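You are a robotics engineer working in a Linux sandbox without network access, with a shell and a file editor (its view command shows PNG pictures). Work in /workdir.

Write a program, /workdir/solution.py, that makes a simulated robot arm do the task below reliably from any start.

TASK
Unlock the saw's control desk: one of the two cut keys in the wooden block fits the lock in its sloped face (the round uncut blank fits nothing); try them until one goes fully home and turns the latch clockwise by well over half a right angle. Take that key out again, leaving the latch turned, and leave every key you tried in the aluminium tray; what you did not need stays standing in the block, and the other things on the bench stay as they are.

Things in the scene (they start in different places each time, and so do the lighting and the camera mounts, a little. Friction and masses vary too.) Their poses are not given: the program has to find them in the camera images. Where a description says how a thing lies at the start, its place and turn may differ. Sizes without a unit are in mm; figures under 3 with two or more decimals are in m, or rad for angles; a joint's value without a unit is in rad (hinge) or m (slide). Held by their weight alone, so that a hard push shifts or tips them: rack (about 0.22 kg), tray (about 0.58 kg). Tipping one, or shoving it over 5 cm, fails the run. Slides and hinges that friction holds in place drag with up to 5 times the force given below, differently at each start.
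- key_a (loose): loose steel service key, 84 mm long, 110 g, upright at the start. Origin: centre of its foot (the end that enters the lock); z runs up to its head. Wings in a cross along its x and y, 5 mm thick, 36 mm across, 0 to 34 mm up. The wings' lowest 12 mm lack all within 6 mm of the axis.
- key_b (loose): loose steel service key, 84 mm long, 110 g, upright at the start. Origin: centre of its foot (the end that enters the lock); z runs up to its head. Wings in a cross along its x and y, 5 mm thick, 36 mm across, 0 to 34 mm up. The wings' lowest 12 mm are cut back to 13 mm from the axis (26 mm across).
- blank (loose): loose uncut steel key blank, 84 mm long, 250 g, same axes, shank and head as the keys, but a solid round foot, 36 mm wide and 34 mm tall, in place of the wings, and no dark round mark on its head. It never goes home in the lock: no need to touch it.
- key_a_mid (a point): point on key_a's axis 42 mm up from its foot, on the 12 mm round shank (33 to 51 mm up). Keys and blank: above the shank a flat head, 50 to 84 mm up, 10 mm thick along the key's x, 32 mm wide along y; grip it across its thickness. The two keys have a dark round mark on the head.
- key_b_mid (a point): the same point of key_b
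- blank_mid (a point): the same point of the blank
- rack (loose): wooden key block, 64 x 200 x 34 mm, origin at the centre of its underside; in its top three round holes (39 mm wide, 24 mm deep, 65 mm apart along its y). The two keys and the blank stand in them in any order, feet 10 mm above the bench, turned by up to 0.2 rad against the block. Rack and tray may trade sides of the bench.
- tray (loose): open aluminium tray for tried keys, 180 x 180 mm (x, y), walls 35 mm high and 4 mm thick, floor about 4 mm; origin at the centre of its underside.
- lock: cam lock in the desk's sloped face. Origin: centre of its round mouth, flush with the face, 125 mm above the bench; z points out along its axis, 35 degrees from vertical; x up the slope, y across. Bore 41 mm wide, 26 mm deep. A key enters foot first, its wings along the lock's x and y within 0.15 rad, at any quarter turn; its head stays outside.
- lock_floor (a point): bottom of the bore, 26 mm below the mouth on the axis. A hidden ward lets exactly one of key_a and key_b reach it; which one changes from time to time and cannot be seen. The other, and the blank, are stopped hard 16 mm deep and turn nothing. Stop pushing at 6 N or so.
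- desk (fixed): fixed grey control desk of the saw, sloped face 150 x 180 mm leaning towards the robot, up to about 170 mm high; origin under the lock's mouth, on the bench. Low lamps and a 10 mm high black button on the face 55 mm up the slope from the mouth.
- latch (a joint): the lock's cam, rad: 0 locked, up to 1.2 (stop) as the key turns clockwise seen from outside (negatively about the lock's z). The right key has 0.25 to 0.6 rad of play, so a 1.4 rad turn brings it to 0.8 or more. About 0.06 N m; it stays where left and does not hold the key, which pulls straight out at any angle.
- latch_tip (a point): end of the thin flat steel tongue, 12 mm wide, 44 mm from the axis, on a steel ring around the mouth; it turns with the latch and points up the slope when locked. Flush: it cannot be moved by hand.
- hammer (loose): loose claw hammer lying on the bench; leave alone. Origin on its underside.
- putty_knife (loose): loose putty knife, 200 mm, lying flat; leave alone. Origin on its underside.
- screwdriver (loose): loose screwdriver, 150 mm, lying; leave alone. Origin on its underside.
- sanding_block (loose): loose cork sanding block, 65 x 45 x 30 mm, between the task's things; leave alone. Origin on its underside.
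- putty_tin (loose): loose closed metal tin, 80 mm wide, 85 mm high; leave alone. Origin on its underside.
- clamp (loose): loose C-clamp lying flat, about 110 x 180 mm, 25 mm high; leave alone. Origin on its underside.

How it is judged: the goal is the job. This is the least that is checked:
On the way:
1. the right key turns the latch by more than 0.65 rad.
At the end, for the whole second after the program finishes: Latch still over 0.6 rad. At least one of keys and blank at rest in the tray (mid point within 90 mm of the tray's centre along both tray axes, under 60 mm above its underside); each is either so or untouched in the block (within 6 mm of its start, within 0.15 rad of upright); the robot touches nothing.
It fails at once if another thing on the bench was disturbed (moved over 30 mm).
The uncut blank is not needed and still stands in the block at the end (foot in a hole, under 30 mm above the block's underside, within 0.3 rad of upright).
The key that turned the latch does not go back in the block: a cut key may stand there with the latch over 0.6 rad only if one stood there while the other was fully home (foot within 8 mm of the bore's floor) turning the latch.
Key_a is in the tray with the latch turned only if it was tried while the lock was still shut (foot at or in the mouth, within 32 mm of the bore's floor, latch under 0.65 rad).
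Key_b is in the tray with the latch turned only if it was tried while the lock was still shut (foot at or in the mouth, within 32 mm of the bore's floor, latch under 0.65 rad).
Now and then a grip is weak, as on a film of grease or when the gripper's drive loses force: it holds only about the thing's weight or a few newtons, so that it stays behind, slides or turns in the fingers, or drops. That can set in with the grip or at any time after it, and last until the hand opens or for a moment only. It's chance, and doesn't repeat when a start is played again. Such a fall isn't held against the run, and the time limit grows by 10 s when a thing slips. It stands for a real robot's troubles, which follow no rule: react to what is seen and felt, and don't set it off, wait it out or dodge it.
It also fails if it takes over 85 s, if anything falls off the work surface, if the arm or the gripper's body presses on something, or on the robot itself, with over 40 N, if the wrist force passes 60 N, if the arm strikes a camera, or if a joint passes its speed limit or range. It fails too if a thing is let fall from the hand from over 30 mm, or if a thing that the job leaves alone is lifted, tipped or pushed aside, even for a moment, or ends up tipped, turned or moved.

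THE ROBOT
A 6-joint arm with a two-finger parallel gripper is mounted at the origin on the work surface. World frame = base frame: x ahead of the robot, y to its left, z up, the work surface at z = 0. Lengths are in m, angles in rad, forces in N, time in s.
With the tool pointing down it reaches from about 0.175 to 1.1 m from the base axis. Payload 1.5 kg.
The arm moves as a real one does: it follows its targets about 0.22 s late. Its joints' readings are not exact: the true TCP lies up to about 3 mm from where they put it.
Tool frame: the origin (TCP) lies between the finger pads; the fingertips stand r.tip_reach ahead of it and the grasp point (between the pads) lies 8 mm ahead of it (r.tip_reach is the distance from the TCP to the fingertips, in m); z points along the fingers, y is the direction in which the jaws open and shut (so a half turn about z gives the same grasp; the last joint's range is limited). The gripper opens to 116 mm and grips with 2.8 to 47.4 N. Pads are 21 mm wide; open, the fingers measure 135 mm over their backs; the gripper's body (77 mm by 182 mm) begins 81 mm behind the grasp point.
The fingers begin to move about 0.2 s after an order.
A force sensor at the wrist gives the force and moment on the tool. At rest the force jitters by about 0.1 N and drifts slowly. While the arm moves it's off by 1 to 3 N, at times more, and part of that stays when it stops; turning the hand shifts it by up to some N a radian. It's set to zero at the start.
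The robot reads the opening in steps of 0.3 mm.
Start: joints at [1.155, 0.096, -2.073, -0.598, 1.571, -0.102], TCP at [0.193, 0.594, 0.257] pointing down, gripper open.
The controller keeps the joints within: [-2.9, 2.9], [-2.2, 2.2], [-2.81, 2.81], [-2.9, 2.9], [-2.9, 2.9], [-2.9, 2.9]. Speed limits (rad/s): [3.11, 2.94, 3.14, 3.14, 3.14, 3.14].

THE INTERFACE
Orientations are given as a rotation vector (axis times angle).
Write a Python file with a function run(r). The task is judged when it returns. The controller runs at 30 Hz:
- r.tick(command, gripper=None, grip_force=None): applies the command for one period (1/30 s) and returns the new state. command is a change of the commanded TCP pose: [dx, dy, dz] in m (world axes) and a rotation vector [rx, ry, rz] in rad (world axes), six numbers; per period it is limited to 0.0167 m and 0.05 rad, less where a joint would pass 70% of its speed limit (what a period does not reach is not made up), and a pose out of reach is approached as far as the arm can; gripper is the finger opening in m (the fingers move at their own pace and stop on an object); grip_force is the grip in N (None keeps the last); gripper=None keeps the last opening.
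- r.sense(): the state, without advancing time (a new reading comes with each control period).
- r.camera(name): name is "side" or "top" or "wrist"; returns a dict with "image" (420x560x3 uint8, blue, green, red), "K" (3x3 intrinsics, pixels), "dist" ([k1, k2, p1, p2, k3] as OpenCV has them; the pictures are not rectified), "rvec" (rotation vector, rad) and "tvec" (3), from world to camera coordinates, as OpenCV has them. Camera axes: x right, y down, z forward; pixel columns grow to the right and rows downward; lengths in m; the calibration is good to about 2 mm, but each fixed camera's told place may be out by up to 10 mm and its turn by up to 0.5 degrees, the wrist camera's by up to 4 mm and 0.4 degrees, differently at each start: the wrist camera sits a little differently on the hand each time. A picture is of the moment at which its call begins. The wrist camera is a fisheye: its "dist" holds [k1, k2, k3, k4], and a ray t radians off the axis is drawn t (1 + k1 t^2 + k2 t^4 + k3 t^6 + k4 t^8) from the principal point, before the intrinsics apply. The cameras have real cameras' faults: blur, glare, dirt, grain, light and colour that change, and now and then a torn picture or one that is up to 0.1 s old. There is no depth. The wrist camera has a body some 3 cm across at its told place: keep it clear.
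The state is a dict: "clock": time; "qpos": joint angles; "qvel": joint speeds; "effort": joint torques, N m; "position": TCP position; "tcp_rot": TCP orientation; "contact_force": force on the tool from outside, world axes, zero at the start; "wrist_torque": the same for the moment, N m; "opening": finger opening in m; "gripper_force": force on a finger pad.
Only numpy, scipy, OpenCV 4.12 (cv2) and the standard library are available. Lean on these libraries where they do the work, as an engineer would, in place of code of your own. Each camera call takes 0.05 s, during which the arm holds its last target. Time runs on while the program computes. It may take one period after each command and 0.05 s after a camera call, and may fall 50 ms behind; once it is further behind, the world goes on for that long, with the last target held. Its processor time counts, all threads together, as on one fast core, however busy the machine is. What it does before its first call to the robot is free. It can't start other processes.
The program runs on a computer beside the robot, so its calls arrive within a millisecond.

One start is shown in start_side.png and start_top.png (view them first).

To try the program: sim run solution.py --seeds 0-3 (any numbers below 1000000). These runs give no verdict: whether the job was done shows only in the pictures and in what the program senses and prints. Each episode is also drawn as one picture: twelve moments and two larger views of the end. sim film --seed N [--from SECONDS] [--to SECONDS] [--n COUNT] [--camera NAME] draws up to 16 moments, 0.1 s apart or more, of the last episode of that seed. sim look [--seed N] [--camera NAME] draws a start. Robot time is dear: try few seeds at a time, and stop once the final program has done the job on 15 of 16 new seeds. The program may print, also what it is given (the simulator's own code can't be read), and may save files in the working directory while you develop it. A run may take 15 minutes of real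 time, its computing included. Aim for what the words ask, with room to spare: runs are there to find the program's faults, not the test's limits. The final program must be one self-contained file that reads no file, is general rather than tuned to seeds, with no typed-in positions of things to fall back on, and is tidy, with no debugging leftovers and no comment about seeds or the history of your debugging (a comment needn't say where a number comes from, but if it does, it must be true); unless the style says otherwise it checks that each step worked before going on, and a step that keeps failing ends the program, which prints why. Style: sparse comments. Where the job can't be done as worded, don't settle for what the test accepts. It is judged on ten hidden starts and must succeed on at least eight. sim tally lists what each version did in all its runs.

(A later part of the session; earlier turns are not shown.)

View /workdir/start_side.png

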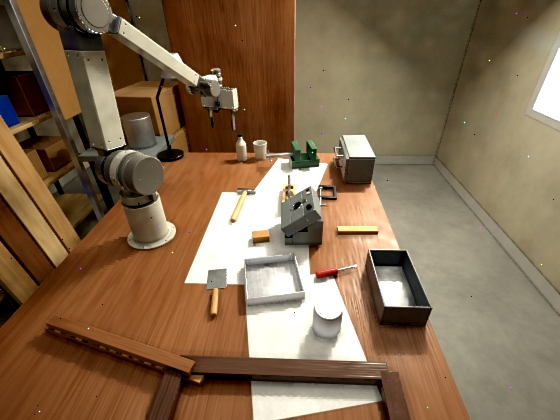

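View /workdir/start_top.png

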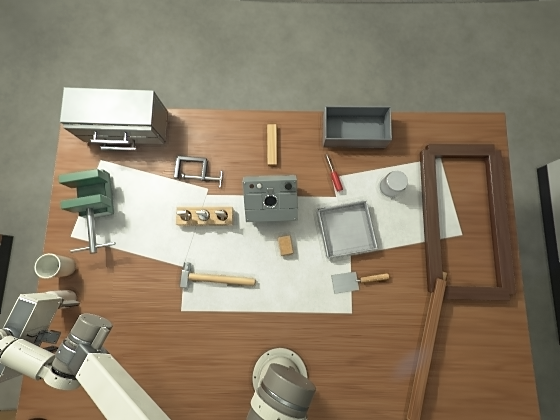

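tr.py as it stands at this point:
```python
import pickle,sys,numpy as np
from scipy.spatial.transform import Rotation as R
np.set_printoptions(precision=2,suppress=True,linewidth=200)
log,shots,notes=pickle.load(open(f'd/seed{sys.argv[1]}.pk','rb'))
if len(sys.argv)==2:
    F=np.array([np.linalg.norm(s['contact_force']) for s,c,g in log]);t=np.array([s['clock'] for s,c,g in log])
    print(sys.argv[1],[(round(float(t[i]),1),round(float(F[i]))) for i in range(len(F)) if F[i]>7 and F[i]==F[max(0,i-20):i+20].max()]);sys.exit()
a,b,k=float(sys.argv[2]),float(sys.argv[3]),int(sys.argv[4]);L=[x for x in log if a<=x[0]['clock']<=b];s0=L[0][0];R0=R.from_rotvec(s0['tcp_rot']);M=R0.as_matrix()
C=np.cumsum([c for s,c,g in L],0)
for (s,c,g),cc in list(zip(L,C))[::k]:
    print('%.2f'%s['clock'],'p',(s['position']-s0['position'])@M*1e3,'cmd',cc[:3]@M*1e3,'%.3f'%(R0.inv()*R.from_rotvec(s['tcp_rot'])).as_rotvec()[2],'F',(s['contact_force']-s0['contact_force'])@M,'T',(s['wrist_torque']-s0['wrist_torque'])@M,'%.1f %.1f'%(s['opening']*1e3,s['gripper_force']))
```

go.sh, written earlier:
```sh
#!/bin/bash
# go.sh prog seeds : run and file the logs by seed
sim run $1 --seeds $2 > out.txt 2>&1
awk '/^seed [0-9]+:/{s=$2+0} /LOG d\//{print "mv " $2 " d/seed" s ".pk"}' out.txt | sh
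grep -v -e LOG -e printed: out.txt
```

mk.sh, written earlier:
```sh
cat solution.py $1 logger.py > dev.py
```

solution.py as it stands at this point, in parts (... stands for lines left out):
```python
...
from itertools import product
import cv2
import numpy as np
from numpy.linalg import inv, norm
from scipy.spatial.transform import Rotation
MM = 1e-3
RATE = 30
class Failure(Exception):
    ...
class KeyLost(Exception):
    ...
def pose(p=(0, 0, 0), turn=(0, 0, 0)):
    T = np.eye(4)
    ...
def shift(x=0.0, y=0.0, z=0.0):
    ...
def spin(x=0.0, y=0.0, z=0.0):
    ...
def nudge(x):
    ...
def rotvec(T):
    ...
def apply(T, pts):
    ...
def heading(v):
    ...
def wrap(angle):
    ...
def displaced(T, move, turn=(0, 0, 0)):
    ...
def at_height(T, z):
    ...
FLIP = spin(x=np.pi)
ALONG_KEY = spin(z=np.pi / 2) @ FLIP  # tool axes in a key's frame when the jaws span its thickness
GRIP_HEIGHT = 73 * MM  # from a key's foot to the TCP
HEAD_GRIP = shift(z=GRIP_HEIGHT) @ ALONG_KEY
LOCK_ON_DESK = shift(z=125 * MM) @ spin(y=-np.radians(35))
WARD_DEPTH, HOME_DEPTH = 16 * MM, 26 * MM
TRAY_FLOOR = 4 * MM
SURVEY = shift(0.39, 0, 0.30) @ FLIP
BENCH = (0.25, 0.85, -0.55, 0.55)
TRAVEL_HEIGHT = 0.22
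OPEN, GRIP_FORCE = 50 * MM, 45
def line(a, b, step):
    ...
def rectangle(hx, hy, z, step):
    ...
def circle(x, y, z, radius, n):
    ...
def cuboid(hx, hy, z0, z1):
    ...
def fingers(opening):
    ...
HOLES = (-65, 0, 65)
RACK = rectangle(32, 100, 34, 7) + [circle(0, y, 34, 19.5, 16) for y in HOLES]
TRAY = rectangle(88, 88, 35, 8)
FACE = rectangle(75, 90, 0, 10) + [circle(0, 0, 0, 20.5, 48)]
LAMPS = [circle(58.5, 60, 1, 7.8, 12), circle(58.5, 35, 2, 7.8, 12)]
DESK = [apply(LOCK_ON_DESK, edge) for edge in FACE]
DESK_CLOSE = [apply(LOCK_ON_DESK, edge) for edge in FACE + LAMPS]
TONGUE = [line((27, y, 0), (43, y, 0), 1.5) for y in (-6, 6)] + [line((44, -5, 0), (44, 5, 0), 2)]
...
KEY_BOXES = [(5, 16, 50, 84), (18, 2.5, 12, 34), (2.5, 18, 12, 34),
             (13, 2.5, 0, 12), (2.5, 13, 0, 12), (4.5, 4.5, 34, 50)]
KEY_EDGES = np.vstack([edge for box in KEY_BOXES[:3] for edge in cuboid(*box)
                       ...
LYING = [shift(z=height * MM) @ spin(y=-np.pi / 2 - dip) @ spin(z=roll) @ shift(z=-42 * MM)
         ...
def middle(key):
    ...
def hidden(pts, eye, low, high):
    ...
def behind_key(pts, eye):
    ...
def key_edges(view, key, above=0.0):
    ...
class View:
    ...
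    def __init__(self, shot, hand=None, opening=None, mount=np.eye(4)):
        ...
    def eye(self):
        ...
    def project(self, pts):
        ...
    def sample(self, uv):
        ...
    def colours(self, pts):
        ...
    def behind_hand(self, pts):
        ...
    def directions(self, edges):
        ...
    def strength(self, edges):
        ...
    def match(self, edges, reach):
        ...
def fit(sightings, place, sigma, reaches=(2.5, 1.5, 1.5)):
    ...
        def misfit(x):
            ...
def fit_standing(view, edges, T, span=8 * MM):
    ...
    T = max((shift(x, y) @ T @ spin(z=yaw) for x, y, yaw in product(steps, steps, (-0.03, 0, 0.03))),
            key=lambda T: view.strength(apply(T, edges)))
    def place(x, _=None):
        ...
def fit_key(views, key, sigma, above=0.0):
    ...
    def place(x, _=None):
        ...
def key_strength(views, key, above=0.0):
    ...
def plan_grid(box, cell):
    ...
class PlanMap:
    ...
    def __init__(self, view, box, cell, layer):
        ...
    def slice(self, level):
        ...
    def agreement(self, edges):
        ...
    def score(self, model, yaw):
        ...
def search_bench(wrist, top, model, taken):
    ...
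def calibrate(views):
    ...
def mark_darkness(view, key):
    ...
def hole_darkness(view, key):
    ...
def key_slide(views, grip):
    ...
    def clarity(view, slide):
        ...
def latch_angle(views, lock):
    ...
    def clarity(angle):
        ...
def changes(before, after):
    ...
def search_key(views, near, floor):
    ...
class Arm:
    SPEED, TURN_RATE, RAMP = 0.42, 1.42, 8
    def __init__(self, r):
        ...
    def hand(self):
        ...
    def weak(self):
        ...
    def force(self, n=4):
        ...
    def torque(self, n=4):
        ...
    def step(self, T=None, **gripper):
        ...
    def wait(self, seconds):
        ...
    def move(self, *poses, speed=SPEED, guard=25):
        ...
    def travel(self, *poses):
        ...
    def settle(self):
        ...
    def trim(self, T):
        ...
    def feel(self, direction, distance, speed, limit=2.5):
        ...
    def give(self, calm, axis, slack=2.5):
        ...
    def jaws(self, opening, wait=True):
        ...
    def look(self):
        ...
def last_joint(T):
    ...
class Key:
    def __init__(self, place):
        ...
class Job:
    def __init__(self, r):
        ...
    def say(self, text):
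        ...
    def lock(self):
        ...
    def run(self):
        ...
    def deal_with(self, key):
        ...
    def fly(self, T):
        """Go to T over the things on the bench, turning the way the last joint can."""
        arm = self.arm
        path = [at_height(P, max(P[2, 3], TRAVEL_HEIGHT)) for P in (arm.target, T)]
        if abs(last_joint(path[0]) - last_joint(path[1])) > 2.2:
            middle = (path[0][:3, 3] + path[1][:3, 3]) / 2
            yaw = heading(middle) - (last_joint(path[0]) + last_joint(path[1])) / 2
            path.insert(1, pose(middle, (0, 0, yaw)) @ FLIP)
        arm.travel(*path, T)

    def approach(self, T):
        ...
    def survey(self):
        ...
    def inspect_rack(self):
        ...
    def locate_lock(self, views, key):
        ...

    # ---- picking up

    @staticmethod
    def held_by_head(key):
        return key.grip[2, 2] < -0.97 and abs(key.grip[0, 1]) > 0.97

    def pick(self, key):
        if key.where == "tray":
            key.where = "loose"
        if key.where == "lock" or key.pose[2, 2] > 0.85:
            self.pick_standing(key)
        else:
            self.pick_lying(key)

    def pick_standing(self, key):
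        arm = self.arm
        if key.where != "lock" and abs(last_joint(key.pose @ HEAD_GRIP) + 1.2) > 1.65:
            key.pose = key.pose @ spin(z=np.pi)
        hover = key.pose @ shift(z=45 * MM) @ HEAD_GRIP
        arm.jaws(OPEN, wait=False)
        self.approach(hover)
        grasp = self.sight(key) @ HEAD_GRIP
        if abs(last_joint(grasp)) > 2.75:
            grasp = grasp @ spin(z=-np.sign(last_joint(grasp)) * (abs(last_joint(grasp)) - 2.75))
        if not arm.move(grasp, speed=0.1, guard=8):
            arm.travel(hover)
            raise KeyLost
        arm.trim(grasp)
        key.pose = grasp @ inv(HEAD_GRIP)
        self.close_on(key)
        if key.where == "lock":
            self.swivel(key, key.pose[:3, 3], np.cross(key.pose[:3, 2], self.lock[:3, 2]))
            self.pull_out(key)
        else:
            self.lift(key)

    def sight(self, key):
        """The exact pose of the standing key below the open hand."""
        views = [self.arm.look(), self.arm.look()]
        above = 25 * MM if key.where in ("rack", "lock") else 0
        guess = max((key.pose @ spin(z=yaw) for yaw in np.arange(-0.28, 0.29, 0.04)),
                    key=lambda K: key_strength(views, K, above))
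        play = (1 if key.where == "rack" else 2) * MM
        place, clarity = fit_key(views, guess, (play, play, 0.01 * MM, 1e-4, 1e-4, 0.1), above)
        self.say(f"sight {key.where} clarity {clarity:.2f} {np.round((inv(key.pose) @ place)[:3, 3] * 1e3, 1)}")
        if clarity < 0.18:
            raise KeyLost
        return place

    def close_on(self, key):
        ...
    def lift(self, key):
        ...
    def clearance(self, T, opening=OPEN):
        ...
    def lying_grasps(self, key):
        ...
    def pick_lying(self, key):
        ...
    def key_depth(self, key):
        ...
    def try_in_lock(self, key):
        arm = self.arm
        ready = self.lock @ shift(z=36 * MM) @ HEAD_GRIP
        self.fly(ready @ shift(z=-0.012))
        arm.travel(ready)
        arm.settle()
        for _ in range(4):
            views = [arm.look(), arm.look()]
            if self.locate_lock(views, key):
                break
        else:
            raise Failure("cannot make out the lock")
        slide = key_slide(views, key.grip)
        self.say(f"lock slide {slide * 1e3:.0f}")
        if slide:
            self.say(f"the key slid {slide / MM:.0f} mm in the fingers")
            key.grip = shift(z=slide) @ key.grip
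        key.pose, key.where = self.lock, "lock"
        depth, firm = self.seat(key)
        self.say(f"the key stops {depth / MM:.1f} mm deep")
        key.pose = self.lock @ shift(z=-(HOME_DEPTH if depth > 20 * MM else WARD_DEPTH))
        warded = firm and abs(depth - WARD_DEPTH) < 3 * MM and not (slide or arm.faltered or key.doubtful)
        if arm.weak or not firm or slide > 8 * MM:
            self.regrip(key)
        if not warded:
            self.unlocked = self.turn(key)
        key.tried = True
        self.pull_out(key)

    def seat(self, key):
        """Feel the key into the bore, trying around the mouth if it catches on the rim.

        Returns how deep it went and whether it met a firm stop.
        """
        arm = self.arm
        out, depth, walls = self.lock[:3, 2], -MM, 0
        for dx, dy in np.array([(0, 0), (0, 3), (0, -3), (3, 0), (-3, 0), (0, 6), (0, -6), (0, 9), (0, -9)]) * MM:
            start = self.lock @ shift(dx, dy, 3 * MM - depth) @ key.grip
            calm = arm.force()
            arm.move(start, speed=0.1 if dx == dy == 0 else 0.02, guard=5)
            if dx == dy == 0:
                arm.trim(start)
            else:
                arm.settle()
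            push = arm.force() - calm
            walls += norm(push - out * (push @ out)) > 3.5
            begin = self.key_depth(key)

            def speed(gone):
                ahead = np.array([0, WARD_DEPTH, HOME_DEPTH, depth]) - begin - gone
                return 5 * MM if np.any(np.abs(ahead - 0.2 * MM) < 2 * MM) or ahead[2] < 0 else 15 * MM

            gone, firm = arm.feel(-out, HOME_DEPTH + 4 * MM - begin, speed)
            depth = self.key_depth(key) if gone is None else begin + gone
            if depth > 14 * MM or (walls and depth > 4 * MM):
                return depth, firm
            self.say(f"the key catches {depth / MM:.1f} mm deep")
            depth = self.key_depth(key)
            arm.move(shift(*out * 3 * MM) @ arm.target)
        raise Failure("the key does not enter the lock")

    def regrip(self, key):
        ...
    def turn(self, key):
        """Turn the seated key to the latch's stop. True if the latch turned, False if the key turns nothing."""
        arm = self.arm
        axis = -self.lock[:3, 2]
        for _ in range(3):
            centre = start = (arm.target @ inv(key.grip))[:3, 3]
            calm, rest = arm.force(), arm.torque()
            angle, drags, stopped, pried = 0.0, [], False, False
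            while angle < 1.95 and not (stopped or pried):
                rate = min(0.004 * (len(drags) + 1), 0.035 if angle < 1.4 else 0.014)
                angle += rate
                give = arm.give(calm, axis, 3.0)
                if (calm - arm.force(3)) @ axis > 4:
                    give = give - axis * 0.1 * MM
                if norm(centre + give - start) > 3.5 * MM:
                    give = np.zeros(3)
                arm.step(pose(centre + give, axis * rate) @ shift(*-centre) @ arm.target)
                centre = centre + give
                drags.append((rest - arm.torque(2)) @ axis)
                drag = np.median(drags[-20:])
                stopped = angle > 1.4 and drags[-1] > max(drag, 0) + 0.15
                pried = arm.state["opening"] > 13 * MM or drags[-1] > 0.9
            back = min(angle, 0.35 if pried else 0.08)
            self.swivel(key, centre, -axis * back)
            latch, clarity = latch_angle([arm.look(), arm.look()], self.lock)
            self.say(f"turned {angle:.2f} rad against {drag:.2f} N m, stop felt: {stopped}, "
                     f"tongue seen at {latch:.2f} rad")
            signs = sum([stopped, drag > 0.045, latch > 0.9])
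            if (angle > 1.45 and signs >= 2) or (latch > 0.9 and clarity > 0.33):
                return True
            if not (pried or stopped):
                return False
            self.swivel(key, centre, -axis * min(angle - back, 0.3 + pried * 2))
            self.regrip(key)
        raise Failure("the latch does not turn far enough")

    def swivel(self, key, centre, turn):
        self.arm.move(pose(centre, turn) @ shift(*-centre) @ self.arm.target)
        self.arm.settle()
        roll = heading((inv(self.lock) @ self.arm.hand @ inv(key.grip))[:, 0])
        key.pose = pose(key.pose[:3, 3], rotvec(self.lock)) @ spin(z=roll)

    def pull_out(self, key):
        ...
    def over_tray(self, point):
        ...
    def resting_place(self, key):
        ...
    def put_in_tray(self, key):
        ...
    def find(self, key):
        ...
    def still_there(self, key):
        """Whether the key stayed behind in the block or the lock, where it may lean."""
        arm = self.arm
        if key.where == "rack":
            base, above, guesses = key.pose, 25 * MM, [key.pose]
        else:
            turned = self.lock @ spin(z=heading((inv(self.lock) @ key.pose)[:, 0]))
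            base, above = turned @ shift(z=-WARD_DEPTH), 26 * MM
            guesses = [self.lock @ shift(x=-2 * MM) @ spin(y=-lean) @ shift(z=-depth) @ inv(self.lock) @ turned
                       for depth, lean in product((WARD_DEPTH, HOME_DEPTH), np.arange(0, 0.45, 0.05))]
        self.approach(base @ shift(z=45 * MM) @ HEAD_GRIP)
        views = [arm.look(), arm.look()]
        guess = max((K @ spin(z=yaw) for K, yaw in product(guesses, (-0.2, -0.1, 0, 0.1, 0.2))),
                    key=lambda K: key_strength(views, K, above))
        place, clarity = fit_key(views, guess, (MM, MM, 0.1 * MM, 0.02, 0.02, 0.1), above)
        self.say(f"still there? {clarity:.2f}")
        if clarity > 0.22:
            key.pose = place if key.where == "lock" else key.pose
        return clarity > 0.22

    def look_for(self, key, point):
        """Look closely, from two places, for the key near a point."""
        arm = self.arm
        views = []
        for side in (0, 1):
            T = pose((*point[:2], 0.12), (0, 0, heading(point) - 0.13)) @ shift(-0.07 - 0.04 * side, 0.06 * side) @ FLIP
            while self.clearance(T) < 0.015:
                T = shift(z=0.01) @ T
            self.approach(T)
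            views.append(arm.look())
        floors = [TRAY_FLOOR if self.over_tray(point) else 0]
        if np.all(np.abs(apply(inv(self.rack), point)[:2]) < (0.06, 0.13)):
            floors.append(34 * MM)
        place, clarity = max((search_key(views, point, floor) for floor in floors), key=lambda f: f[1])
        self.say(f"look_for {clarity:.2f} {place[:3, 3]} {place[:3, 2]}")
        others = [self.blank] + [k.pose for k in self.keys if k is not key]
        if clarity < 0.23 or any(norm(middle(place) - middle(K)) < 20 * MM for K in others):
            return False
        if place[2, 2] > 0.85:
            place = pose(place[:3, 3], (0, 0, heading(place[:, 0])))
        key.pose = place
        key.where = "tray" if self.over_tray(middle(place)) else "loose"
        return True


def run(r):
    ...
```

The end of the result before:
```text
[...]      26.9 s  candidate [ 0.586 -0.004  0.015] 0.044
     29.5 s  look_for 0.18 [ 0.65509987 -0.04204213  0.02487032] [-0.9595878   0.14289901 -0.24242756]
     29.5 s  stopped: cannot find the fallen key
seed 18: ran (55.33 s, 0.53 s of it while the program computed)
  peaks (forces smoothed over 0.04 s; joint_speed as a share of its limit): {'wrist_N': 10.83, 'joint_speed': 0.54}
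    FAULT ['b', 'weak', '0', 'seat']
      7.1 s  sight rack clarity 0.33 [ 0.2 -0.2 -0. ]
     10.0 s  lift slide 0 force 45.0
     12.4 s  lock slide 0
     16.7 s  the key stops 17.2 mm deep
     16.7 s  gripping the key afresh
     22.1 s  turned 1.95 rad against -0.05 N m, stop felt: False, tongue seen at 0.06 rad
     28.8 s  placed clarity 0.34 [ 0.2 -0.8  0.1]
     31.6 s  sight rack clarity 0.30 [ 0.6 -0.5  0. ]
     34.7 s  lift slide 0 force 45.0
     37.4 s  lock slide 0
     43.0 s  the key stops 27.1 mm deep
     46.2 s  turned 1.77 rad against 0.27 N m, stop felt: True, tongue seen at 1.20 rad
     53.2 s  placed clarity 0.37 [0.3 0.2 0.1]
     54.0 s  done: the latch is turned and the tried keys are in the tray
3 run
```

```bash
cd /workdir; python3 tr.py 9 12.5 20 6;  python3 tr.py 2 25.3 31 5; python3 tr.py 3 22.7 31 8; python3 -c "
import cv2,numpy as np,pickle
sh=[c for n,s,c in pickle.load(open('d/seed16.pk','rb'))[1] if n=='wrist'];print(len(sh))
cv2.imwrite('m1.png',np.vstack([np.hstack([cv2.resize(sh[i]['image'][70:270,180:380],None,fx=3,fy=3,interpolation=cv2.INTER_CUBIC) for i in r]) for r in ((13,15,16),(17,18,19))]))"
```

View /workdir/m1.png

```text
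12.62 p [0. 0. 0.] cmd [-0.   -0.01  0.4 ] 0.000 F [0. 0. 0.] T [0. 0. 0.] 9.7 45.0
12.82 p [-0.21 -0.77  1.5 ] cmd [-0.02 -0.34 11.17] 0.000 F [-0.12 -0.26 -0.2 ] T [0.01 0.01 0.01] 9.7 45.0
13.03 p [-3.03 -0.06 11.4 ] cmd [-0.06 -0.86 27.92] -0.000 F [-0.17  0.24 -0.25] T [-0.   -0.03  0.  ] 9.7 45.0
13.22 p [-2.64 -0.64 26.08] cmd [-0.07 -0.99 31.91] -0.003 F [-1.57 -0.58 -0.22] T [0.01 0.01 0.01] 9.7 45.0
13.43 p [-1.15 -0.22 30.99] cmd [-0.07 -0.99 31.91] -0.006 F [-0.03 -0.32 -0.59] T [0.   0.01 0.  ] 9.7 45.0
13.62 p [-0.79  0.45 31.42] cmd [-0.19 -1.34 32.51] -0.007 F [-0.25 -0.15 -0.31] T [-0.   -0.01  0.01] 9.7 45.0
13.82 p [-0.82  0.01 32.28] cmd [-0.39 -1.83 32.93] -0.007 F [-0.35 -0.38 -0.03] T [ 0.    0.01 -0.01] 9.7 45.0
14.03 p [-0.91 -0.37 33.2 ] cmd [-0.38 -1.83 34.59] -0.007 F [ 0.13  0.44 -1.8 ] T [-0.11  0.03 -0.  ] 11.2 0.3
14.22 p [-1.29 -0.15 34.32] cmd [-0.38 -1.82 35.59] -0.007 F [ 0.88 -0.69 -3.7 ] T [0.31 0.12 0.  ] 21.8 1.4
14.43 p [-1.51 -0.71 35.48] cmd [-0.38 -1.82 36.59] -0.007 F [-0.48 -1.93 -8.19] T [ 0.6   0.05 -0.  ] 10.3 42.5
14.62 p [-1.4  -0.31 35.45] cmd [-0.38 -1.83 33.92] -0.007 F [-0.76 -0.51 -7.63] T [ 0.27 -0.11 -0.  ] 10.0 44.3
14.82 p [-1.38 -0.1  35.22] cmd [-0.39 -1.83 32.72] -0.007 F [-0.4  -0.41 -4.32] T [0.15 0.01 0.01] 10.0 44.0
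15.03 p [-1.38  1.12 33.54] cmd [-0.39 -1.83 30.82] -0.007 F [0.   0.46 0.22] T [ 0.01 -0.    0.  ] 10.0 43.8
15.22 p [-0.72  1.51 31.02] cmd [-0.34 -1.82 29.36] -0.009 F [-0.24 -0.42 -0.34] T [ 0.01 -0.01  0.01] 10.0 43.8
15.43 p [ 0.17  0.14 29.85] cmd [ 1.27 -1.42 30.38] -0.009 F [-0.16 -0.13 -0.01] T [ 0.02  0.01 -0.01] 10.0 43.8
15.62 p [ 0.19  0.07 29.85] cmd [ 2.87 -1.02 31.4 ] -0.008 F [-0.3   0.19 -0.23] T [0.01 0.   0.  ] 10.0 43.8
15.82 p [ 0.39  0.04 29.93] cmd [ 2.93 -1.01 31.44] -0.005 F [-0.29  0.23 -0.56] T [ 0.   -0.01  0.  ] 10.0 43.8
16.02 p [ 1.91 -0.5  30.95] cmd [ 2.94 -1.   33.44] -0.006 F [-0.3   0.06 -0.33] T [0.   0.01 0.  ] 10.0 43.8
16.23 p [ 2.92 -2.46 33.65] cmd [ 2.94 -1.   35.11] -0.006 F [-0.6  -0.08 -2.86] T [-0.04 -0.09  0.  ] 10.0 43.9
16.43 p [ 2.6  -1.66 34.04] cmd [ 2.93 -1.   33.24] -0.007 F [-0.65 -1.26 -9.11] T [ 0.35  0.04 -0.02] 10.0 44.2
16.62 p [ 2.59 -1.66 34.03] cmd [ 2.93 -1.01 32.04] -0.007 F [-0.88 -1.12 -8.9 ] T [ 0.35  0.06 -0.01] 10.0 44.2
16.82 p [ 2.59 -1.66 34.04] cmd [ 2.93 -1.01 30.84] -0.007 F [-0.64 -1.27 -8.74] T [ 0.35  0.04 -0.02] 10.0 44.2
17.02 p [ 2.63 -0.92 32.94] cmd [ 2.92 -1.01 28.59] -0.007 F [-0.81 -0.45  0.08] T [0.02 0.01 0.01] 10.0 43.8
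17.23 p [ 2.59  2.29 29.21] cmd [ 2.47 -1.01 28.04] -0.008 F [-0.38 -0.53 -0.49] T [ 0.    0.01 -0.  ] 10.0 43.8
17.43 p [ 3.14  2.17 28.37] cmd [-0.37 -0.99 29.32] -0.010 F [-0.46 -0.24 -0.28] T [0.02 0.03 0.  ] 10.0 43.8
17.62 p [ 0.28  1.36 28.02] cmd [-2.85 -0.97 30.43] -0.009 F [-0.5   0.08 -0.39] T [0.01 0.   0.  ] 10.0 43.8
17.82 p [-2.4  -0.16 28.77] cmd [-3.07 -0.97 30.53] -0.007 F [-0.24 -0.16 -0.09] T [ 0.01 -0.01  0.01] 10.0 43.8
18.02 p [-2.9  -1.89 30.39] cmd [-3.07 -0.97 31.53] -0.006 F [-0.17  0.2  -0.18] T [ 0.01  0.   -0.  ] 10.0 43.8
18.23 p [-3.43 -1.58 32.  ] cmd [-3.07 -0.96 33.19] -0.006 F [-0.09  0.08 -0.57] T [-0.   -0.02 -0.01] 10.0 43.8
18.43 p [-4.03 -1.2  33.85] cmd [-3.06 -0.96 34.19] -0.006 F [-0.75 -0.33 -0.44] T [0.01 0.   0.  ] 10.0 43.8
18.62 p [-4.41 -0.54 34.42] cmd [-3.06 -0.96 35.19] -0.006 F [-0.32 -0.25 -0.57] T [0.02 0.05 0.01] 10.0 43.9
18.82 p [-4.71 -0.06 35.05] cmd [-3.06 -0.96 36.19] -0.006 F [ 0.87 -0.16 -2.61] T [ 0.09  0.3  -0.01] 10.0 44.0
19.02 p [-4.85  0.2  35.29] cmd [-3.06 -0.96 33.63] -0.006 F [ 1.53 -0.25 -4.84] T [0.16 0.44 0.01] 10.0 44.1
19.23 p [-4.9   0.34 35.11] cmd [-3.07 -0.96 32.43] -0.006 F [ 1.12 -1.16 -1.86] T [ 0.16  0.45 -0.  ] 10.0 43.9
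19.43 p [-5.33  2.22 32.77] cmd [-3.07 -0.97 30.35] -0.007 F [ 0.07  0.   -0.19] T [0.01 0.01 0.  ] 10.0 43.8
19.62 p [-4.76  2.36 30.28] cmd [-2.93 -0.83 29.32] -0.007 F [-0.15 -0.83 -0.68] T [ 0.01 -0.01 -0.  ] 10.0 43.8
19.82 p [-4.04  0.92 29.55] cmd [-1.37  0.71 30.37] -0.007 F [-0.15  0.21 -0.19] T [ 0.   -0.   -0.01] 10.0 43.8
25.39 p [0. 0. 0.] cmd [ 0.01 -0.    0.4 ] 0.000 F [0. 0. 0.] T [0. 0. 0.] 50.0 0.0
25.56 p [-0.56 -0.06  0.5 ] cmd [ 0.17 -0.03  8.44] -0.000 F [ 0.32  0.58 -0.55] T [ 0.01 -0.   -0.  ] 50.0 0.0
25.73 p [ 0.4  -0.58  6.95] cmd [ 0.47 -0.09 24.11] -0.000 F [ 0.67  0.42 -1.28] T [-0.01  0.    0.  ] 50.0 0.0
25.89 p [ 2.12 -0.08 19.96] cmd [ 0.76 -0.14 38.97] 0.001 F [-0.11  0.52  0.41] T [-0.  0.  0.] 50.0 0.0
26.06 p [ 1.75  0.45 34.64] cmd [ 0.88 -0.16 45.  ] 0.002 F [-0.43 -0.07 -0.88] T [-0.01  0.   -0.  ] 50.0 0.0
26.23 p [ 1.59  0.62 42.62] cmd [ 0.88 -0.16 45.  ] 0.002 F [-0.34  0.01 -0.35] T [-0. -0. -0.] 50.0 0.0
26.39 p [ 1.55  0.6  44.57] cmd [ 1.29 -0.21 45.32] 0.002 F [-0.16  0.37 -0.18] T [0.   0.01 0.01] 50.0 0.0
26.56 p [ 1.83  0.53 45.42] cmd [ 2.25 -0.3  45.82] 0.002 F [-0.08  0.43 -0.21] T [-0.01  0.01  0.01] 50.0 0.0
26.73 p [ 2.06  0.47 46.35] cmd [ 3.05 -0.36 45.85] 0.002 F [-0.35  0.6  -0.45] T [0.   0.   0.01] 50.0 0.0
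26.89 p [ 1.83  0.47 46.97] cmd [ 3.51 -0.38 45.67] 0.002 F [ 0.19  0.45 -0.21] T [-0. -0.  0.] 50.0 0.0
27.06 p [ 1.51  0.49 47.23] cmd [ 3.51 -0.38 45.67] 0.002 F [-0.07  0.22 -0.28] T [-0.   -0.01  0.  ] 48.5 0.0
27.23 p [ 2.82  0.43 46.74] cmd [ 3.51 -0.38 45.67] 0.002 F [-0.08  0.44  0.71] T [0.01 0.01 0.  ] 29.4 0.0
27.39 p [ 3.69  0.33 46.4 ] cmd [ 3.51 -0.38 45.67] 0.002 F [-0.73  0.57 -0.38] T [-0.03 -0.11  0.01] 9.7 45.0
27.56 p [ 3.77  0.32 46.49] cmd [ 5.75 -0.51 46.13] 0.002 F [-0.9   0.67 -1.68] T [ 0.02 -0.17  0.01] 9.7 45.0
27.73 p [ 6.74  0.06 48.01] cmd [ 9.59 -0.71 47.11] 0.000 F [ -4.54   0.53 -34.56] T [-0.35 -1.79 -0.01] 9.7 45.0
27.89 p [11.42 -0.57 48.01] cmd [ 1.2  -0.25 45.77] -0.001 F [-9.37  1.25 -3.4 ] T [-0.27 -2.67  0.01] 9.7 45.0
28.06 p [ 8.59 -0.27 46.65] cmd [ 1.2  -0.25 45.77] -0.000 F [1.34 1.17 0.65] T [-0.12  0.51 -0.01] 9.7 45.0
28.23 p [ 7.25  0.44 47.23] cmd [ 1.2  -0.25 45.77] 0.001 F [ 4.44  1.21 -0.77] T [-0.25  1.   -0.02] 9.7 45.0
28.39 p [ 6.81  0.5  47.1 ] cmd [ 1.2  -0.25 45.77] 0.001 F [ 5.95  1.24 -0.42] T [-0.3   1.51 -0.02] 9.7 45.0
28.56 p [ 6.14  0.68 46.94] cmd [-0.64 -0.37 45.49] 0.001 F [6.86 2.81 0.43] T [-0.74  1.59 -0.09] 9.7 45.0
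28.73 p [ 5.33  0.85 46.64] cmd [-1.74 -0.44 45.32] 0.002 F [ 9.59  2.47 -0.57] T [-0.68  2.12 -0.08] 9.7 45.0
28.89 p [ 4.63  0.95 46.57] cmd [-1.74 -0.44 45.32] 0.002 F [11.36  2.14 -2.6 ] T [-0.59  2.67 -0.05] 9.7 45.0
29.06 p [ 4.46  0.95 46.5 ] cmd [-1.74 -0.44 45.32] 0.002 F [11.2   2.28 -1.85] T [-0.55  2.63 -0.04] 9.7 45.0
29.23 p [ 4.44  0.96 46.47] cmd [-0.73 -0.5  42.5 ] 0.002 F [10.98  2.51 -1.1 ] T [-0.55  2.57 -0.05] 9.7 45.0
29.39 p [ 4.61  0.95 46.39] cmd [ 1.92 -0.65 35.05] 0.002 F [5.56 2.58 3.43] T [-0.58  1.29 -0.04] 9.7 45.0
29.56 p [ 5.56  1.03 41.13] cmd [ 4.42 -0.84 27.46] 0.003 F [ 4.13 -0.11  2.04] T [-0.08  0.88  0.  ] 9.7 45.0
29.73 p [ 7.08  1.55 32.02] cmd [ 6.73 -1.12 19.79] 0.004 F [ 0.59 -0.69  0.18] T [ 0.01  0.03 -0.01] 9.7 45.0
29.89 p [ 9.31  0.79 23.73] cmd [ 8.7  -1.44 12.01] 0.003 F [-1.55  0.92 -0.05] T [-0.   -0.2   0.02] 9.7 45.0
30.06 p [11.89 -0.43 15.77] cmd [13.73 -1.73 -2.12] 0.002 F [-0.79  0.14  1.32] T [-0.01 -0.22  0.01] 9.7 45.0
30.23 p [16.13 -1.05  3.26] cmd [ 18.76  -2.02 -16.25] 0.002 F [-1.76 -0.97  0.03] T [-0.01 -0.22  0.  ] 9.7 45.0
30.39 p [ 21.61  -1.49 -10.32] cmd [ 25.41   2.69 -19.79] 0.002 F [-1.31  0.43  0.35] T [ 0.01 -0.21  0.  ] 9.7 45.0
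30.56 p [ 25.32   0.79 -14.7 ] cmd [ 38.78  43.5  -19.38] -0.005 F [-1.63 -0.72  0.87] T [ 0.11 -0.26 -0.  ] 9.7 45.0
30.73 p [ 35.1   29.37 -13.01] cmd [ 47.9  109.24  -9.99] -0.022 F [-1.08 -0.04 -0.62] T [ 0.05 -0.15  0.01] 9.7 45.0
30.89 p [40.47 76.92 -8.35] cmd [ 57.01 174.99  -0.61] -0.039 F [-2.03  0.98  0.48] T [ 0.01 -0.07  0.01] 9.7 45.0
22.70 p [0. 0. 0.] cmd [0. 0. 0.] 0.000 F [0. 0. 0.] T [0. 0. 0.] 9.7 45.2
23.07 p [-0.13 -0.04 -0.06] cmd [ 0.02 -0.02 -9.3 ] -0.003 F [1.71 0.02 8.09] T [-0.09  0.43  0.02] 9.7 45.2
23.33 p [  0.8   -1.24 -10.75] cmd [  0.14   0.08 -22.1 ] -0.007 F [3.74 6.74 1.24] T [-1.54  0.75  0.49] 9.7 45.0
23.60 p [ -0.24  -1.3  -24.98] cmd [  0.47   0.63 -34.9 ] -0.007 F [3.02 5.8  1.05] T [-1.53  0.74  0.49] 9.7 45.0
23.87 p [ -0.91  -0.65 -39.96] cmd [  0.54   0.58 -61.15] -0.006 F [3.28 4.36 1.08] T [-1.53  0.74  0.49] 9.7 45.0
24.13 p [  0.06  -1.14 -62.19] cmd [ -0.27 -16.7  -68.75] -0.006 F [ 2.53  5.39 -0.08] T [-1.54  0.74  0.49] 9.7 45.0
24.40 p [ -6.74 -35.85 -68.44] cmd [ -15.52 -115.97  -76.16] 0.029 F [ 2.44  6.66 -0.52] T [-1.64  0.85  0.48] 9.7 45.0
24.67 p [ -26.17 -134.38  -73.22] cmd [ -33.67 -225.41  -82.42] 0.080 F [5.03 7.59 1.06] T [-1.52  0.96  0.49] 9.7 45.0
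24.93 p [ -41.42 -242.18  -80.63] cmd [ -53.79 -329.47  -84.39] 0.135 F [4.46 5.97 0.15] T [-1.48  1.12  0.49] 9.7 45.0
25.20 p [ -60.74 -328.74  -73.23] cmd [-101.08 -351.49  -24.52] 0.175 F [ 4.8   3.18 -1.8 ] T [-1.35  1.35  0.55] 9.7 45.0
25.47 p [-102.44 -346.49  -22.51] cmd [-115.11 -350.31   -4.51] 0.186 F [3.39 4.98 0.66] T [-1.46  1.33  0.5 ] 9.7 45.0
25.73 p [-113.06 -349.92   -7.81] cmd [-115.11 -350.31   -4.51] 0.188 F [2.28 5.45 0.57] T [-1.49  1.32  0.49] 9.7 45.0
26.05 p [-115.67 -351.62   -5.48] cmd [-116.49 -350.19   -2.55] 0.186 F [2.55 5.81 0.98] T [-1.49  1.31  0.48] 9.7 45.0
26.32 p [-118.92 -351.52   -1.04] cmd [-121.99 -349.73    5.3 ] 0.186 F [3.6  5.96 1.44] T [-1.48  1.31  0.47] 9.7 45.0
26.58 p [-124.58 -350.96    6.66] cmd [-127.5  -349.26   13.15] 0.186 F [2.51 5.9  0.09] T [-1.49  1.32  0.48] 9.7 45.0
26.85 p [-129.91 -350.54   14.39] cmd [-133.01 -348.8    21.  ] 0.186 F [2.81 5.62 1.11] T [-1.49  1.32  0.48] 9.7 45.0
27.12 p [-135.38 -350.08   22.21] cmd [-137.41 -348.43   27.27] 0.186 F [2.88 5.9  0.83] T [-1.48  1.32  0.48] 9.7 45.0
27.38 p [-138.79 -349.76   26.89] cmd [-138.48 -348.34   28.79] 0.186 F [2.85 5.56 0.62] T [-1.49  1.32  0.48] 9.7 45.0
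27.65 p [-138.81 -350.06   28.35] cmd [-138.01 -348.38   28.12] 0.186 F [ 6.39  6.25 -7.63] T [-1.68  0.83  0.38] 9.7 45.0
27.92 p [-138.8  -350.07   28.38] cmd [-137.43 -348.43   27.3 ] 0.186 F [ 6.22  6.09 -7.03] T [-1.65  0.88  0.39] 9.7 45.0
28.18 p [-138.77 -350.08   28.37] cmd [-136.63 -348.49   26.16] 0.186 F [ 6.2   5.99 -6.95] T [-1.64  0.87  0.39] 9.7 45.0
28.45 p [-139.6  -349.77   28.39] cmd [-136.63 -348.49   26.16] 0.186 F [3.17 5.41 0.21] T [-1.48  1.32  0.47] 17.9 0.0
28.72 p [-138.27 -349.86   26.46] cmd [-136.63 -348.49   26.16] 0.186 F [ 3.21  5.39 -0.06] T [-1.49  1.33  0.48] 39.4 0.0
28.98 p [-137.37 -349.66   23.9 ] cmd [-122.11 -349.72    5.46] 0.186 F [3.24 6.03 0.13] T [-1.49  1.33  0.48] 39.7 0.0
29.25 p [-122.28 -350.21   -1.04] cmd [-110.82 -350.67  -10.63] 0.186 F [ 4.2   4.39 -1.32] T [-1.49  1.3   0.47] 39.7 0.0
29.52 p [-113.82 -351.61   -9.9 ] cmd [-110.82 -350.67  -10.63] 0.186 F [ 3.39  5.78 -0.17] T [-1.48  1.33  0.48] 39.7 0.0
29.88 p [-112.52 -351.75  -11.6 ] cmd [ -99.05 -351.66  -27.41] 0.186 F [3.86 6.08 0.51] T [-1.49  1.33  0.48] 39.7 0.0
30.15 p [ -94.44 -353.67  -35.49] cmd [ -83.92 -352.94  -48.97] 0.186 F [ 3.49  5.35 -0.69] T [-1.47  1.34  0.48] 39.7 0.0
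30.42 p [ -85.74 -354.38  -48.01] cmd [ -83.92 -352.94  -48.97] 0.186 F [3.36 6.29 0.02] T [-1.49  1.32  0.48] 39.7 0.0
22
```

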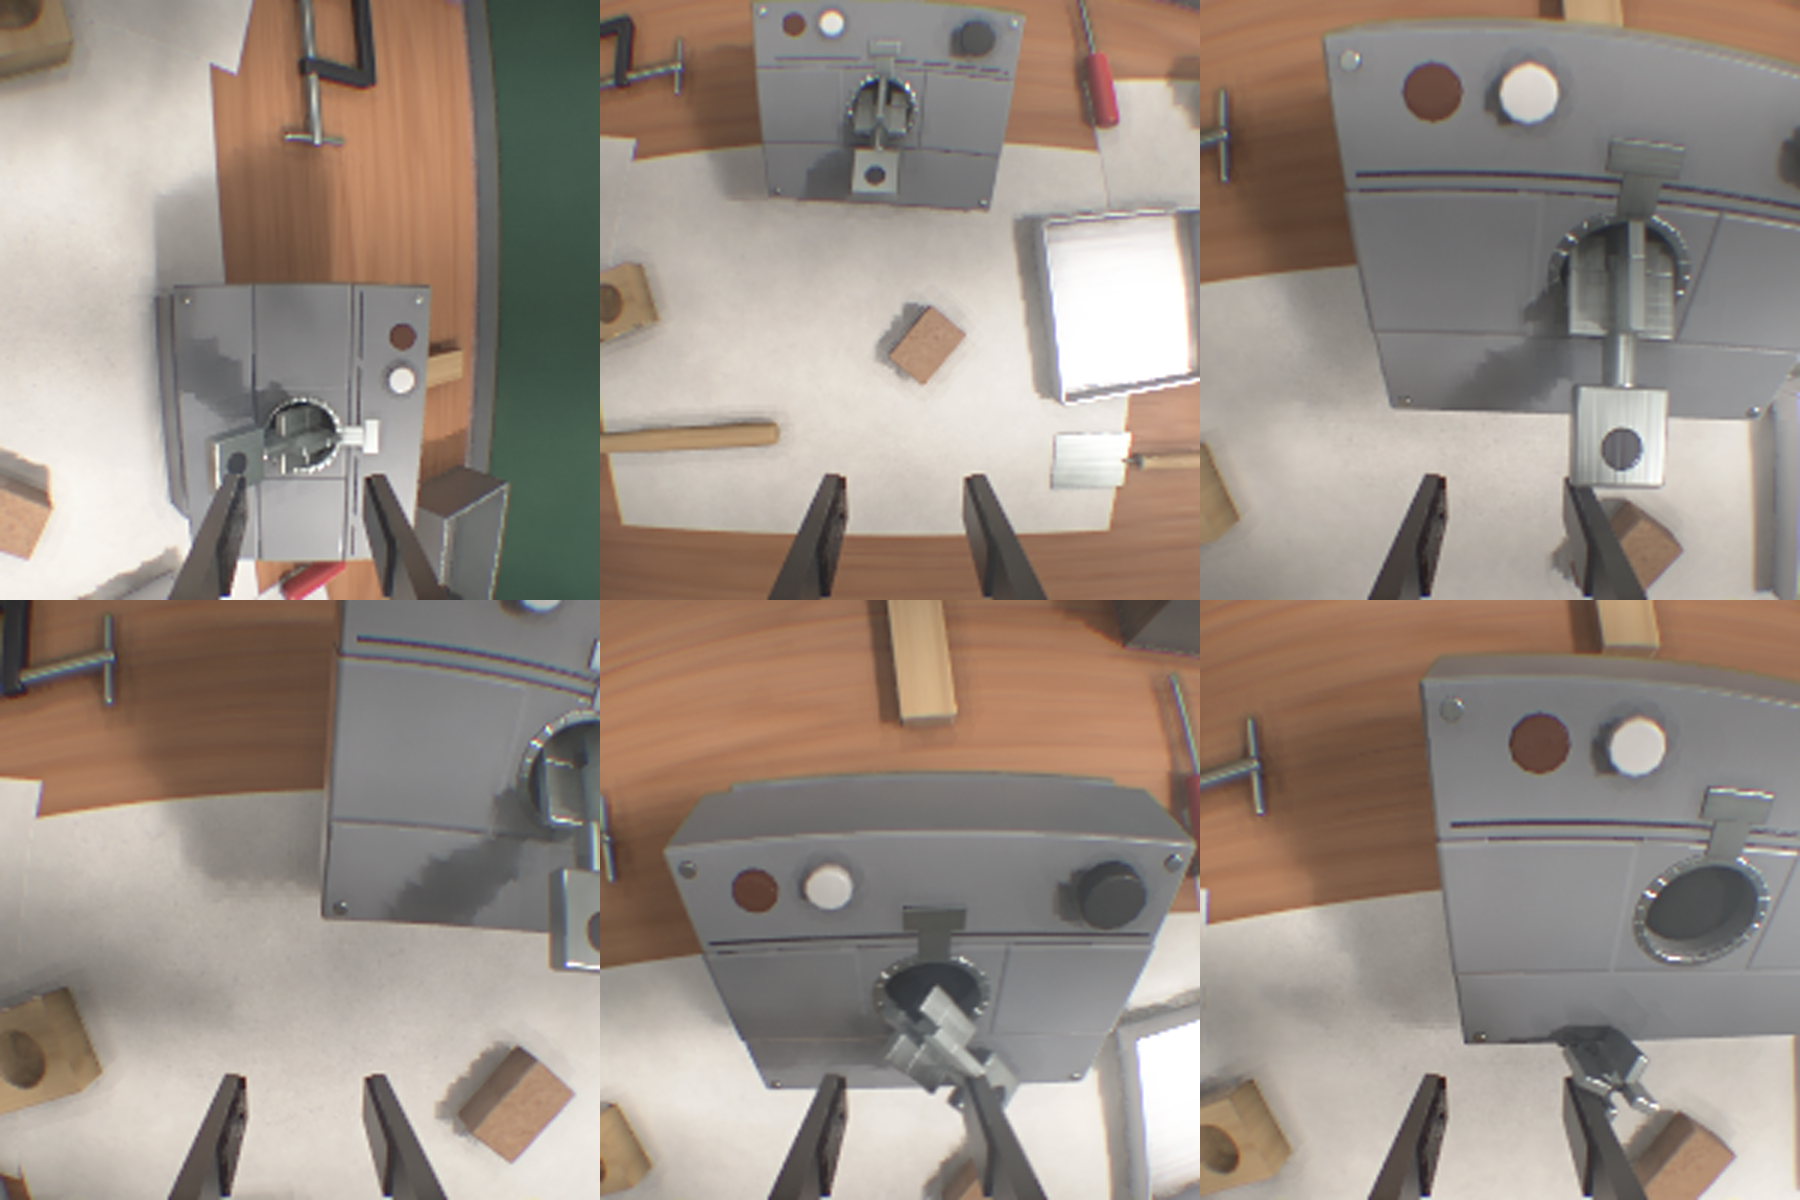

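```bash
cd /workdir; cat > e6.py <<'E'
exec(open('ed.py').read())
between("    def pick(self","    def pick_standing",'''    def pick(self, key):
        if key.where == "tray":
            key.where = "loose"
        if key.where == "lock":
            self.pick_from_lock(key)
        elif key.pose[2, 2] > 0.85:
            self.pick_standing(key)
        else:
            self.pick_lying(key)

    def pick_from_lock(self, key):
        """Close wide-open jaws about the lock's axis, which straightens a key that hangs out of it."""
        arm = self.arm
        mouth = self.rolled(self.lock, key.pose)
        depth = HOME_DEPTH if (inv(mouth) @ key.pose)[2, 3] < -21 * MM else WARD_DEPTH
        aside = (inv(mouth) @ key.pose @ shift(z=GRIP_HEIGHT))[1, 3]
        grasp = mouth @ shift(0, aside, -depth) @ HEAD_GRIP
        key.pose = mouth @ shift(z=-depth) @ spin(x=-aside / GRIP_HEIGHT)
        arm.jaws(112 * MM)
        arm.move(grasp, speed=0.08, guard=6)
        arm.settle()
        self.close_on(key)
        key.grip = inv(key.pose) @ grasp
        self.pull_out(key)

    def rolled(self, T, key):
        """T, which is parallel to the lock, turned about its z as far as the key is."""
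        across = (inv(self.lock) @ key)[:3, :2]
        return T @ spin(z=heading(across[:2, 0] + [across[1, 1], -across[0, 1]]))

''')
rep('''        if key.where != "lock" and abs(last_joint''','''        if abs(last_joint''')
between('''        if key.where == "lock":
            self.swivel''','''    def sight''','''        self.lift(key)

''')
rep('''if key.where in ("rack", "lock") else 0''','''if key.where == "rack" else 0''')
rep('''        roll = heading((inv(self.lock) @ self.arm.hand @ inv(key.grip))[:, 0])
        key.pose = pose(key.pose[:3, 3], rotvec(self.lock)) @ spin(z=roll)
''','''        key.pose = self.rolled(pose(key.pose[:3, 3], rotvec(self.lock)), self.arm.hand @ inv(key.grip))
''')
rep('''            if not (pried or stopped):
                return False
            self.swivel(key, centre, -axis * min(angle - back, 0.3 + pried * 2))
''','''            self.swivel(key, centre, -axis * (angle - back))
            if not (pried or stopped):
                return False
''')
between('''        slide = key_slide(views, key.grip)
        self.say(f"lock slide''','''        key.pose, key.where = self.lock''','''        self.note_slide(key, views)
''')
rep("not (slide or arm.faltered or key.doubtful)","not (arm.faltered or key.doubtful)")
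rep("or slide > 8 * MM:","or key.grip[2, 3] > GRIP_HEIGHT + 8 * MM:")
rep('''    def seat(self, key):''','''    def note_slide(self, key, views):
        slide = key_slide(views, key.grip)
        if slide:
            self.say(f"the key slid {slide / MM:.0f} mm in the fingers")
            key.grip, key.doubtful = shift(z=slide) @ key.grip, True
        return slide

    def seat(self, key):''')
rep('''            if depth > 14 * MM or (walls and depth > 4 * MM):
                return depth, firm
''','''            if depth < 14 * MM and key.grip[2, 3] < GRIP_HEIGHT + 4 * MM:
                depth += self.note_slide(key, [arm.look(), arm.look()])
            if depth > 14 * MM or walls:
                return depth, firm
''')
rep('''            walls += norm(push - out * (push @ out)) > 3.5
''','''            walls |= norm(push - out * (push @ out)) > max(3.5, 1.5 * (push @ out))
''')
rep("self.lock[:3, 2], -MM, 0\n","self.lock[:3, 2], -MM, False\n")
rep("[(0, 0), (0, 3), (0, -3), (3, 0), (-3, 0), (0, 6), (0, -6), (0, 9), (0, -9)]","[(0, 0), (0, 3), (0, -3), (3, 0), (-3, 0), (0, 6), (0, -6), (0, 10), (0, -10)]")
between('''        if key.where == "rack":
            base, above''','''    def look_for''','''        if key.where == "rack":
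            base, above = key.pose, 25 * MM
            guesses = [base @ spin(z=yaw) for yaw in np.arange(-0.2, 0.21, 0.1)]
        else:
            base, above = self.rolled(self.lock @ shift(z=-WARD_DEPTH), key.pose), 26 * MM
            on_rim = self.lock @ shift(x=-20.5 * MM)
            guesses = [self.rolled(on_rim @ spin(y=-lean) @ shift(18 * MM, 0, -inside * MM), key.pose)
                       for lean, inside in product(np.arange(0, 0.85, 0.06), range(11, 27, 3))]
        self.approach(base @ shift(z=45 * MM) @ HEAD_GRIP)
        views = [arm.look(), arm.look()]
        guess = max(guesses, key=lambda K: key_strength(views, K, above))
        place, clarity = fit_key(views, guess, (MM, MM, 0.5 * MM, 0.04, 0.04, 0.1), above)
        self.say(f"still there? {clarity:.2f} {np.round(rotvec(inv(base) @ place), 2)} {np.round((inv(base) @ place)[:3, 3] * 1e3)}")
        if clarity > 0.22 and key.where == "lock":
            key.pose = place
        return clarity > 0.22

''')
rep('"""T, which is parallel to the lock, turned about its z as far as the key is."""','"""T turned about its z as far as the key is turned in the lock."""')
rep("while self.clearance(T) < 0.015","while self.clearance(T) < 0.025")
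save()
E
python3 e6.py; sh mk.sh fault.py; touch faults/{a_stay_0_pull_out,b_stay_0_pull_out,c_stay_0_pull_out};  ./go.sh dev.py 2,16,18 | grep -v -e drawn -e marks;  touch faults/{a_drop_1.2_seat,c_drop_1.2_seat};  ./go.sh dev.py 9,3 | grep -v -e drawn -e marks
```

```text
seed 2: ran (34.73 s, 0.58 s of it while the program computed)
  peaks (forces smoothed over 0.04 s; joint_speed as a share of its limit): {'wrist_N': 23.58, 'joint_speed': 0.56}
    FAULT ['a', 'stay', '0', 'pull_out']
      7.0 s  sight rack clarity 0.37 [ 0.2 -0.  -0. ]
      9.8 s  lift slide 0 force 45.0
     17.8 s  the key stops 26.7 mm deep
     21.0 s  turned 1.77 rad against 0.28 N m, stop felt: True, tongue seen at 1.22 rad
     22.3 s  the key is not where it should be
     23.2 s  still there? 0.35 [0.23 0.04 0.08] [-1.  4. -5.]
     32.6 s  placed clarity 0.33 [ 1.5  3.  -0.1]
     33.4 s  done: the latch is turned and the tried keys are in the tray
seed 16: stopped at 21.77 s: the force at the wrist passed 60 N (21.77 s, 0.6 s of it while the program computed)
  peaks (forces smoothed over 0.04 s; joint_speed as a share of its limit): {'wrist_N': 60.83, 'joint_speed': 0.49}
    FAULT ['c', 'stay', '0', 'pull_out']
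      7.0 s  sight rack clarity 0.33 [ 0.2 -0.  -0. ]
      9.9 s  lift slide 0 force 45.0
     16.9 s  the key stops 16.5 mm deep
     18.2 s  the key is not where it should be
     19.1 s  still there? 0.35 [ 0.   -0.69 -0.01] [10.  0.  7.]
seed 18: ran (62.2 s, 1.37 s of it while the program computed)
  peaks (forces smoothed over 0.04 s; joint_speed as a share of its limit): {'wrist_N': 9.62, 'joint_speed': 0.54}
    FAULT ['b', 'stay', '0', 'pull_out']
      7.1 s  sight rack clarity 0.32 [ 0.5 -0.4  0. ]
     10.1 s  lift slide 0 force 45.0
     17.0 s  the key stops 17.1 mm deep
     18.4 s  the key is not where it should be
     19.2 s  still there? 0.21 [ 0.01 -0.68 -0.01] [ 1.  0. 19.]
     21.3 s  candidate [0.469 0.131 0.015] 0.182
     23.9 s  look_for 0.27 [0.43550203 0.14783135 0.02650489] [ 0.86463346 -0.4366117  -0.24855423]
     28.4 s  lying grip 31.5 gap 58 [-0.97  0.03  0.25]
     35.5 s  placed clarity 0.45 [-0.2  0.2 -1.1]
     38.5 s  sight rack clarity 0.33 [ 0.6 -0.3  0. ]
     41.6 s  lift slide 0 force 45.0
     49.9 s  the key stops 27.1 mm deep
     53.0 s  turned 1.77 rad against 0.26 N m, stop felt: True, tongue seen at 1.22 rad
     60.0 s  placed clarity 0.37 [ 0.3 -0.9  0.2]
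     60.9 s  done: the latch is turned and the tried keys are in the tray
3 run
seed 9: ran (56.46 s, 0.53 s of it while the program computed)
  peaks (forces smoothed over 0.04 s; joint_speed as a share of its limit): {'wrist_N': 8.07, 'joint_speed': 0.45}
    FAULT ['a', 'drop', '1.2', 'seat']
      7.0 s  sight rack clarity 0.40 [-0.4 -0.1 -0. ]
      9.8 s  lift slide 0 force 45.0
     14.9 s  the key slid 18 mm in the fingers
     14.9 s  the key stops 17.0 mm deep
     14.9 s  gripping the key afresh
     20.6 s  turned 1.95 rad against 0.03 N m, stop felt: False, tongue seen at 0.02 rad
     29.9 s  placed clarity 0.38 [ 0.4 -0.6 -0. ]
     32.9 s  sight rack clarity 0.36 [-0.8 -0.1 -0. ]
     35.8 s  lift slide 0 force 45.0
     44.1 s  the key stops 26.5 mm deep
     47.2 s  turned 1.74 rad against 0.09 N m, stop felt: True, tongue seen at 1.26 rad
     54.3 s  placed clarity 0.33 [ 0.9  0.  -0. ]
     55.2 s  done: the latch is turned and the tried keys are in the tray
seed 3: stopped at 85.00 s: out of time (85.0 s, 2.66 s of it while the program computed)
  peaks (forces smoothed over 0.04 s; joint_speed as a share of its limit): {'wrist_N': 9.1, 'joint_speed': 0.7}
    FAULT ['c', 'drop', '1.2', 'seat']
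      7.1 s  sight rack clarity 0.39 [ 0.2  0.3 -0. ]
     10.0 s  lift slide 0 force 45.0
     14.8 s  the key slid 14 mm in the fingers
     14.8 s  the key catches 12.9 mm deep
     16.9 s  the key catches 11.6 mm deep
     18.9 s  the key catches 11.8 mm deep
     20.8 s  the key catches 12.7 mm deep
     22.8 s  the key catches 11.9 mm deep
     25.0 s  the key catches 11.4 mm deep
     27.3 s  the key catches 11.0 mm deep
     30.1 s  the key stops 10.8 mm deep
     30.1 s  gripping the key afresh
     33.5 s  the key is not where it should be
     35.6 s  candidate [ 0.448 -0.064  0.015] 0.191
     38.1 s  look_for 0.38 [ 0.50345635 -0.04989951  0.01885119] [-0.98753935 -0.15484184 -0.02810742]
     43.6 s  lying grip 35.3 gap 70 [-0.01  0.75 -0.66]
     51.2 s  placed clarity 0.11 [ 0.7 -0.3 -0.1]
     54.1 s  look_for 0.40 [0.58936805 0.31817186 0.02810966] [-0.89633755 -0.37352596 -0.2388668 ]
     59.3 s  lying grip 31.2 gap 9 [-0.94 -0.01 -0.35]
     65.9 s  placed clarity 0.42 [ 0.7  1.5 -0.6]
     68.2 s  look_for 0.42 [0.56486865 0.28942038 0.03034317] [-0.94576298  0.20453064 -0.25238781]
     73.0 s  lying grip 31.2 gap 19 [-0.88 -0.03 -0.47]
     80.0 s  placed clarity 0.40 [-2.8 -0.5 -0.1]
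     82.8 s  sight loose clarity 0.29 [-1.7 -0.5  0. ]
2 run
```

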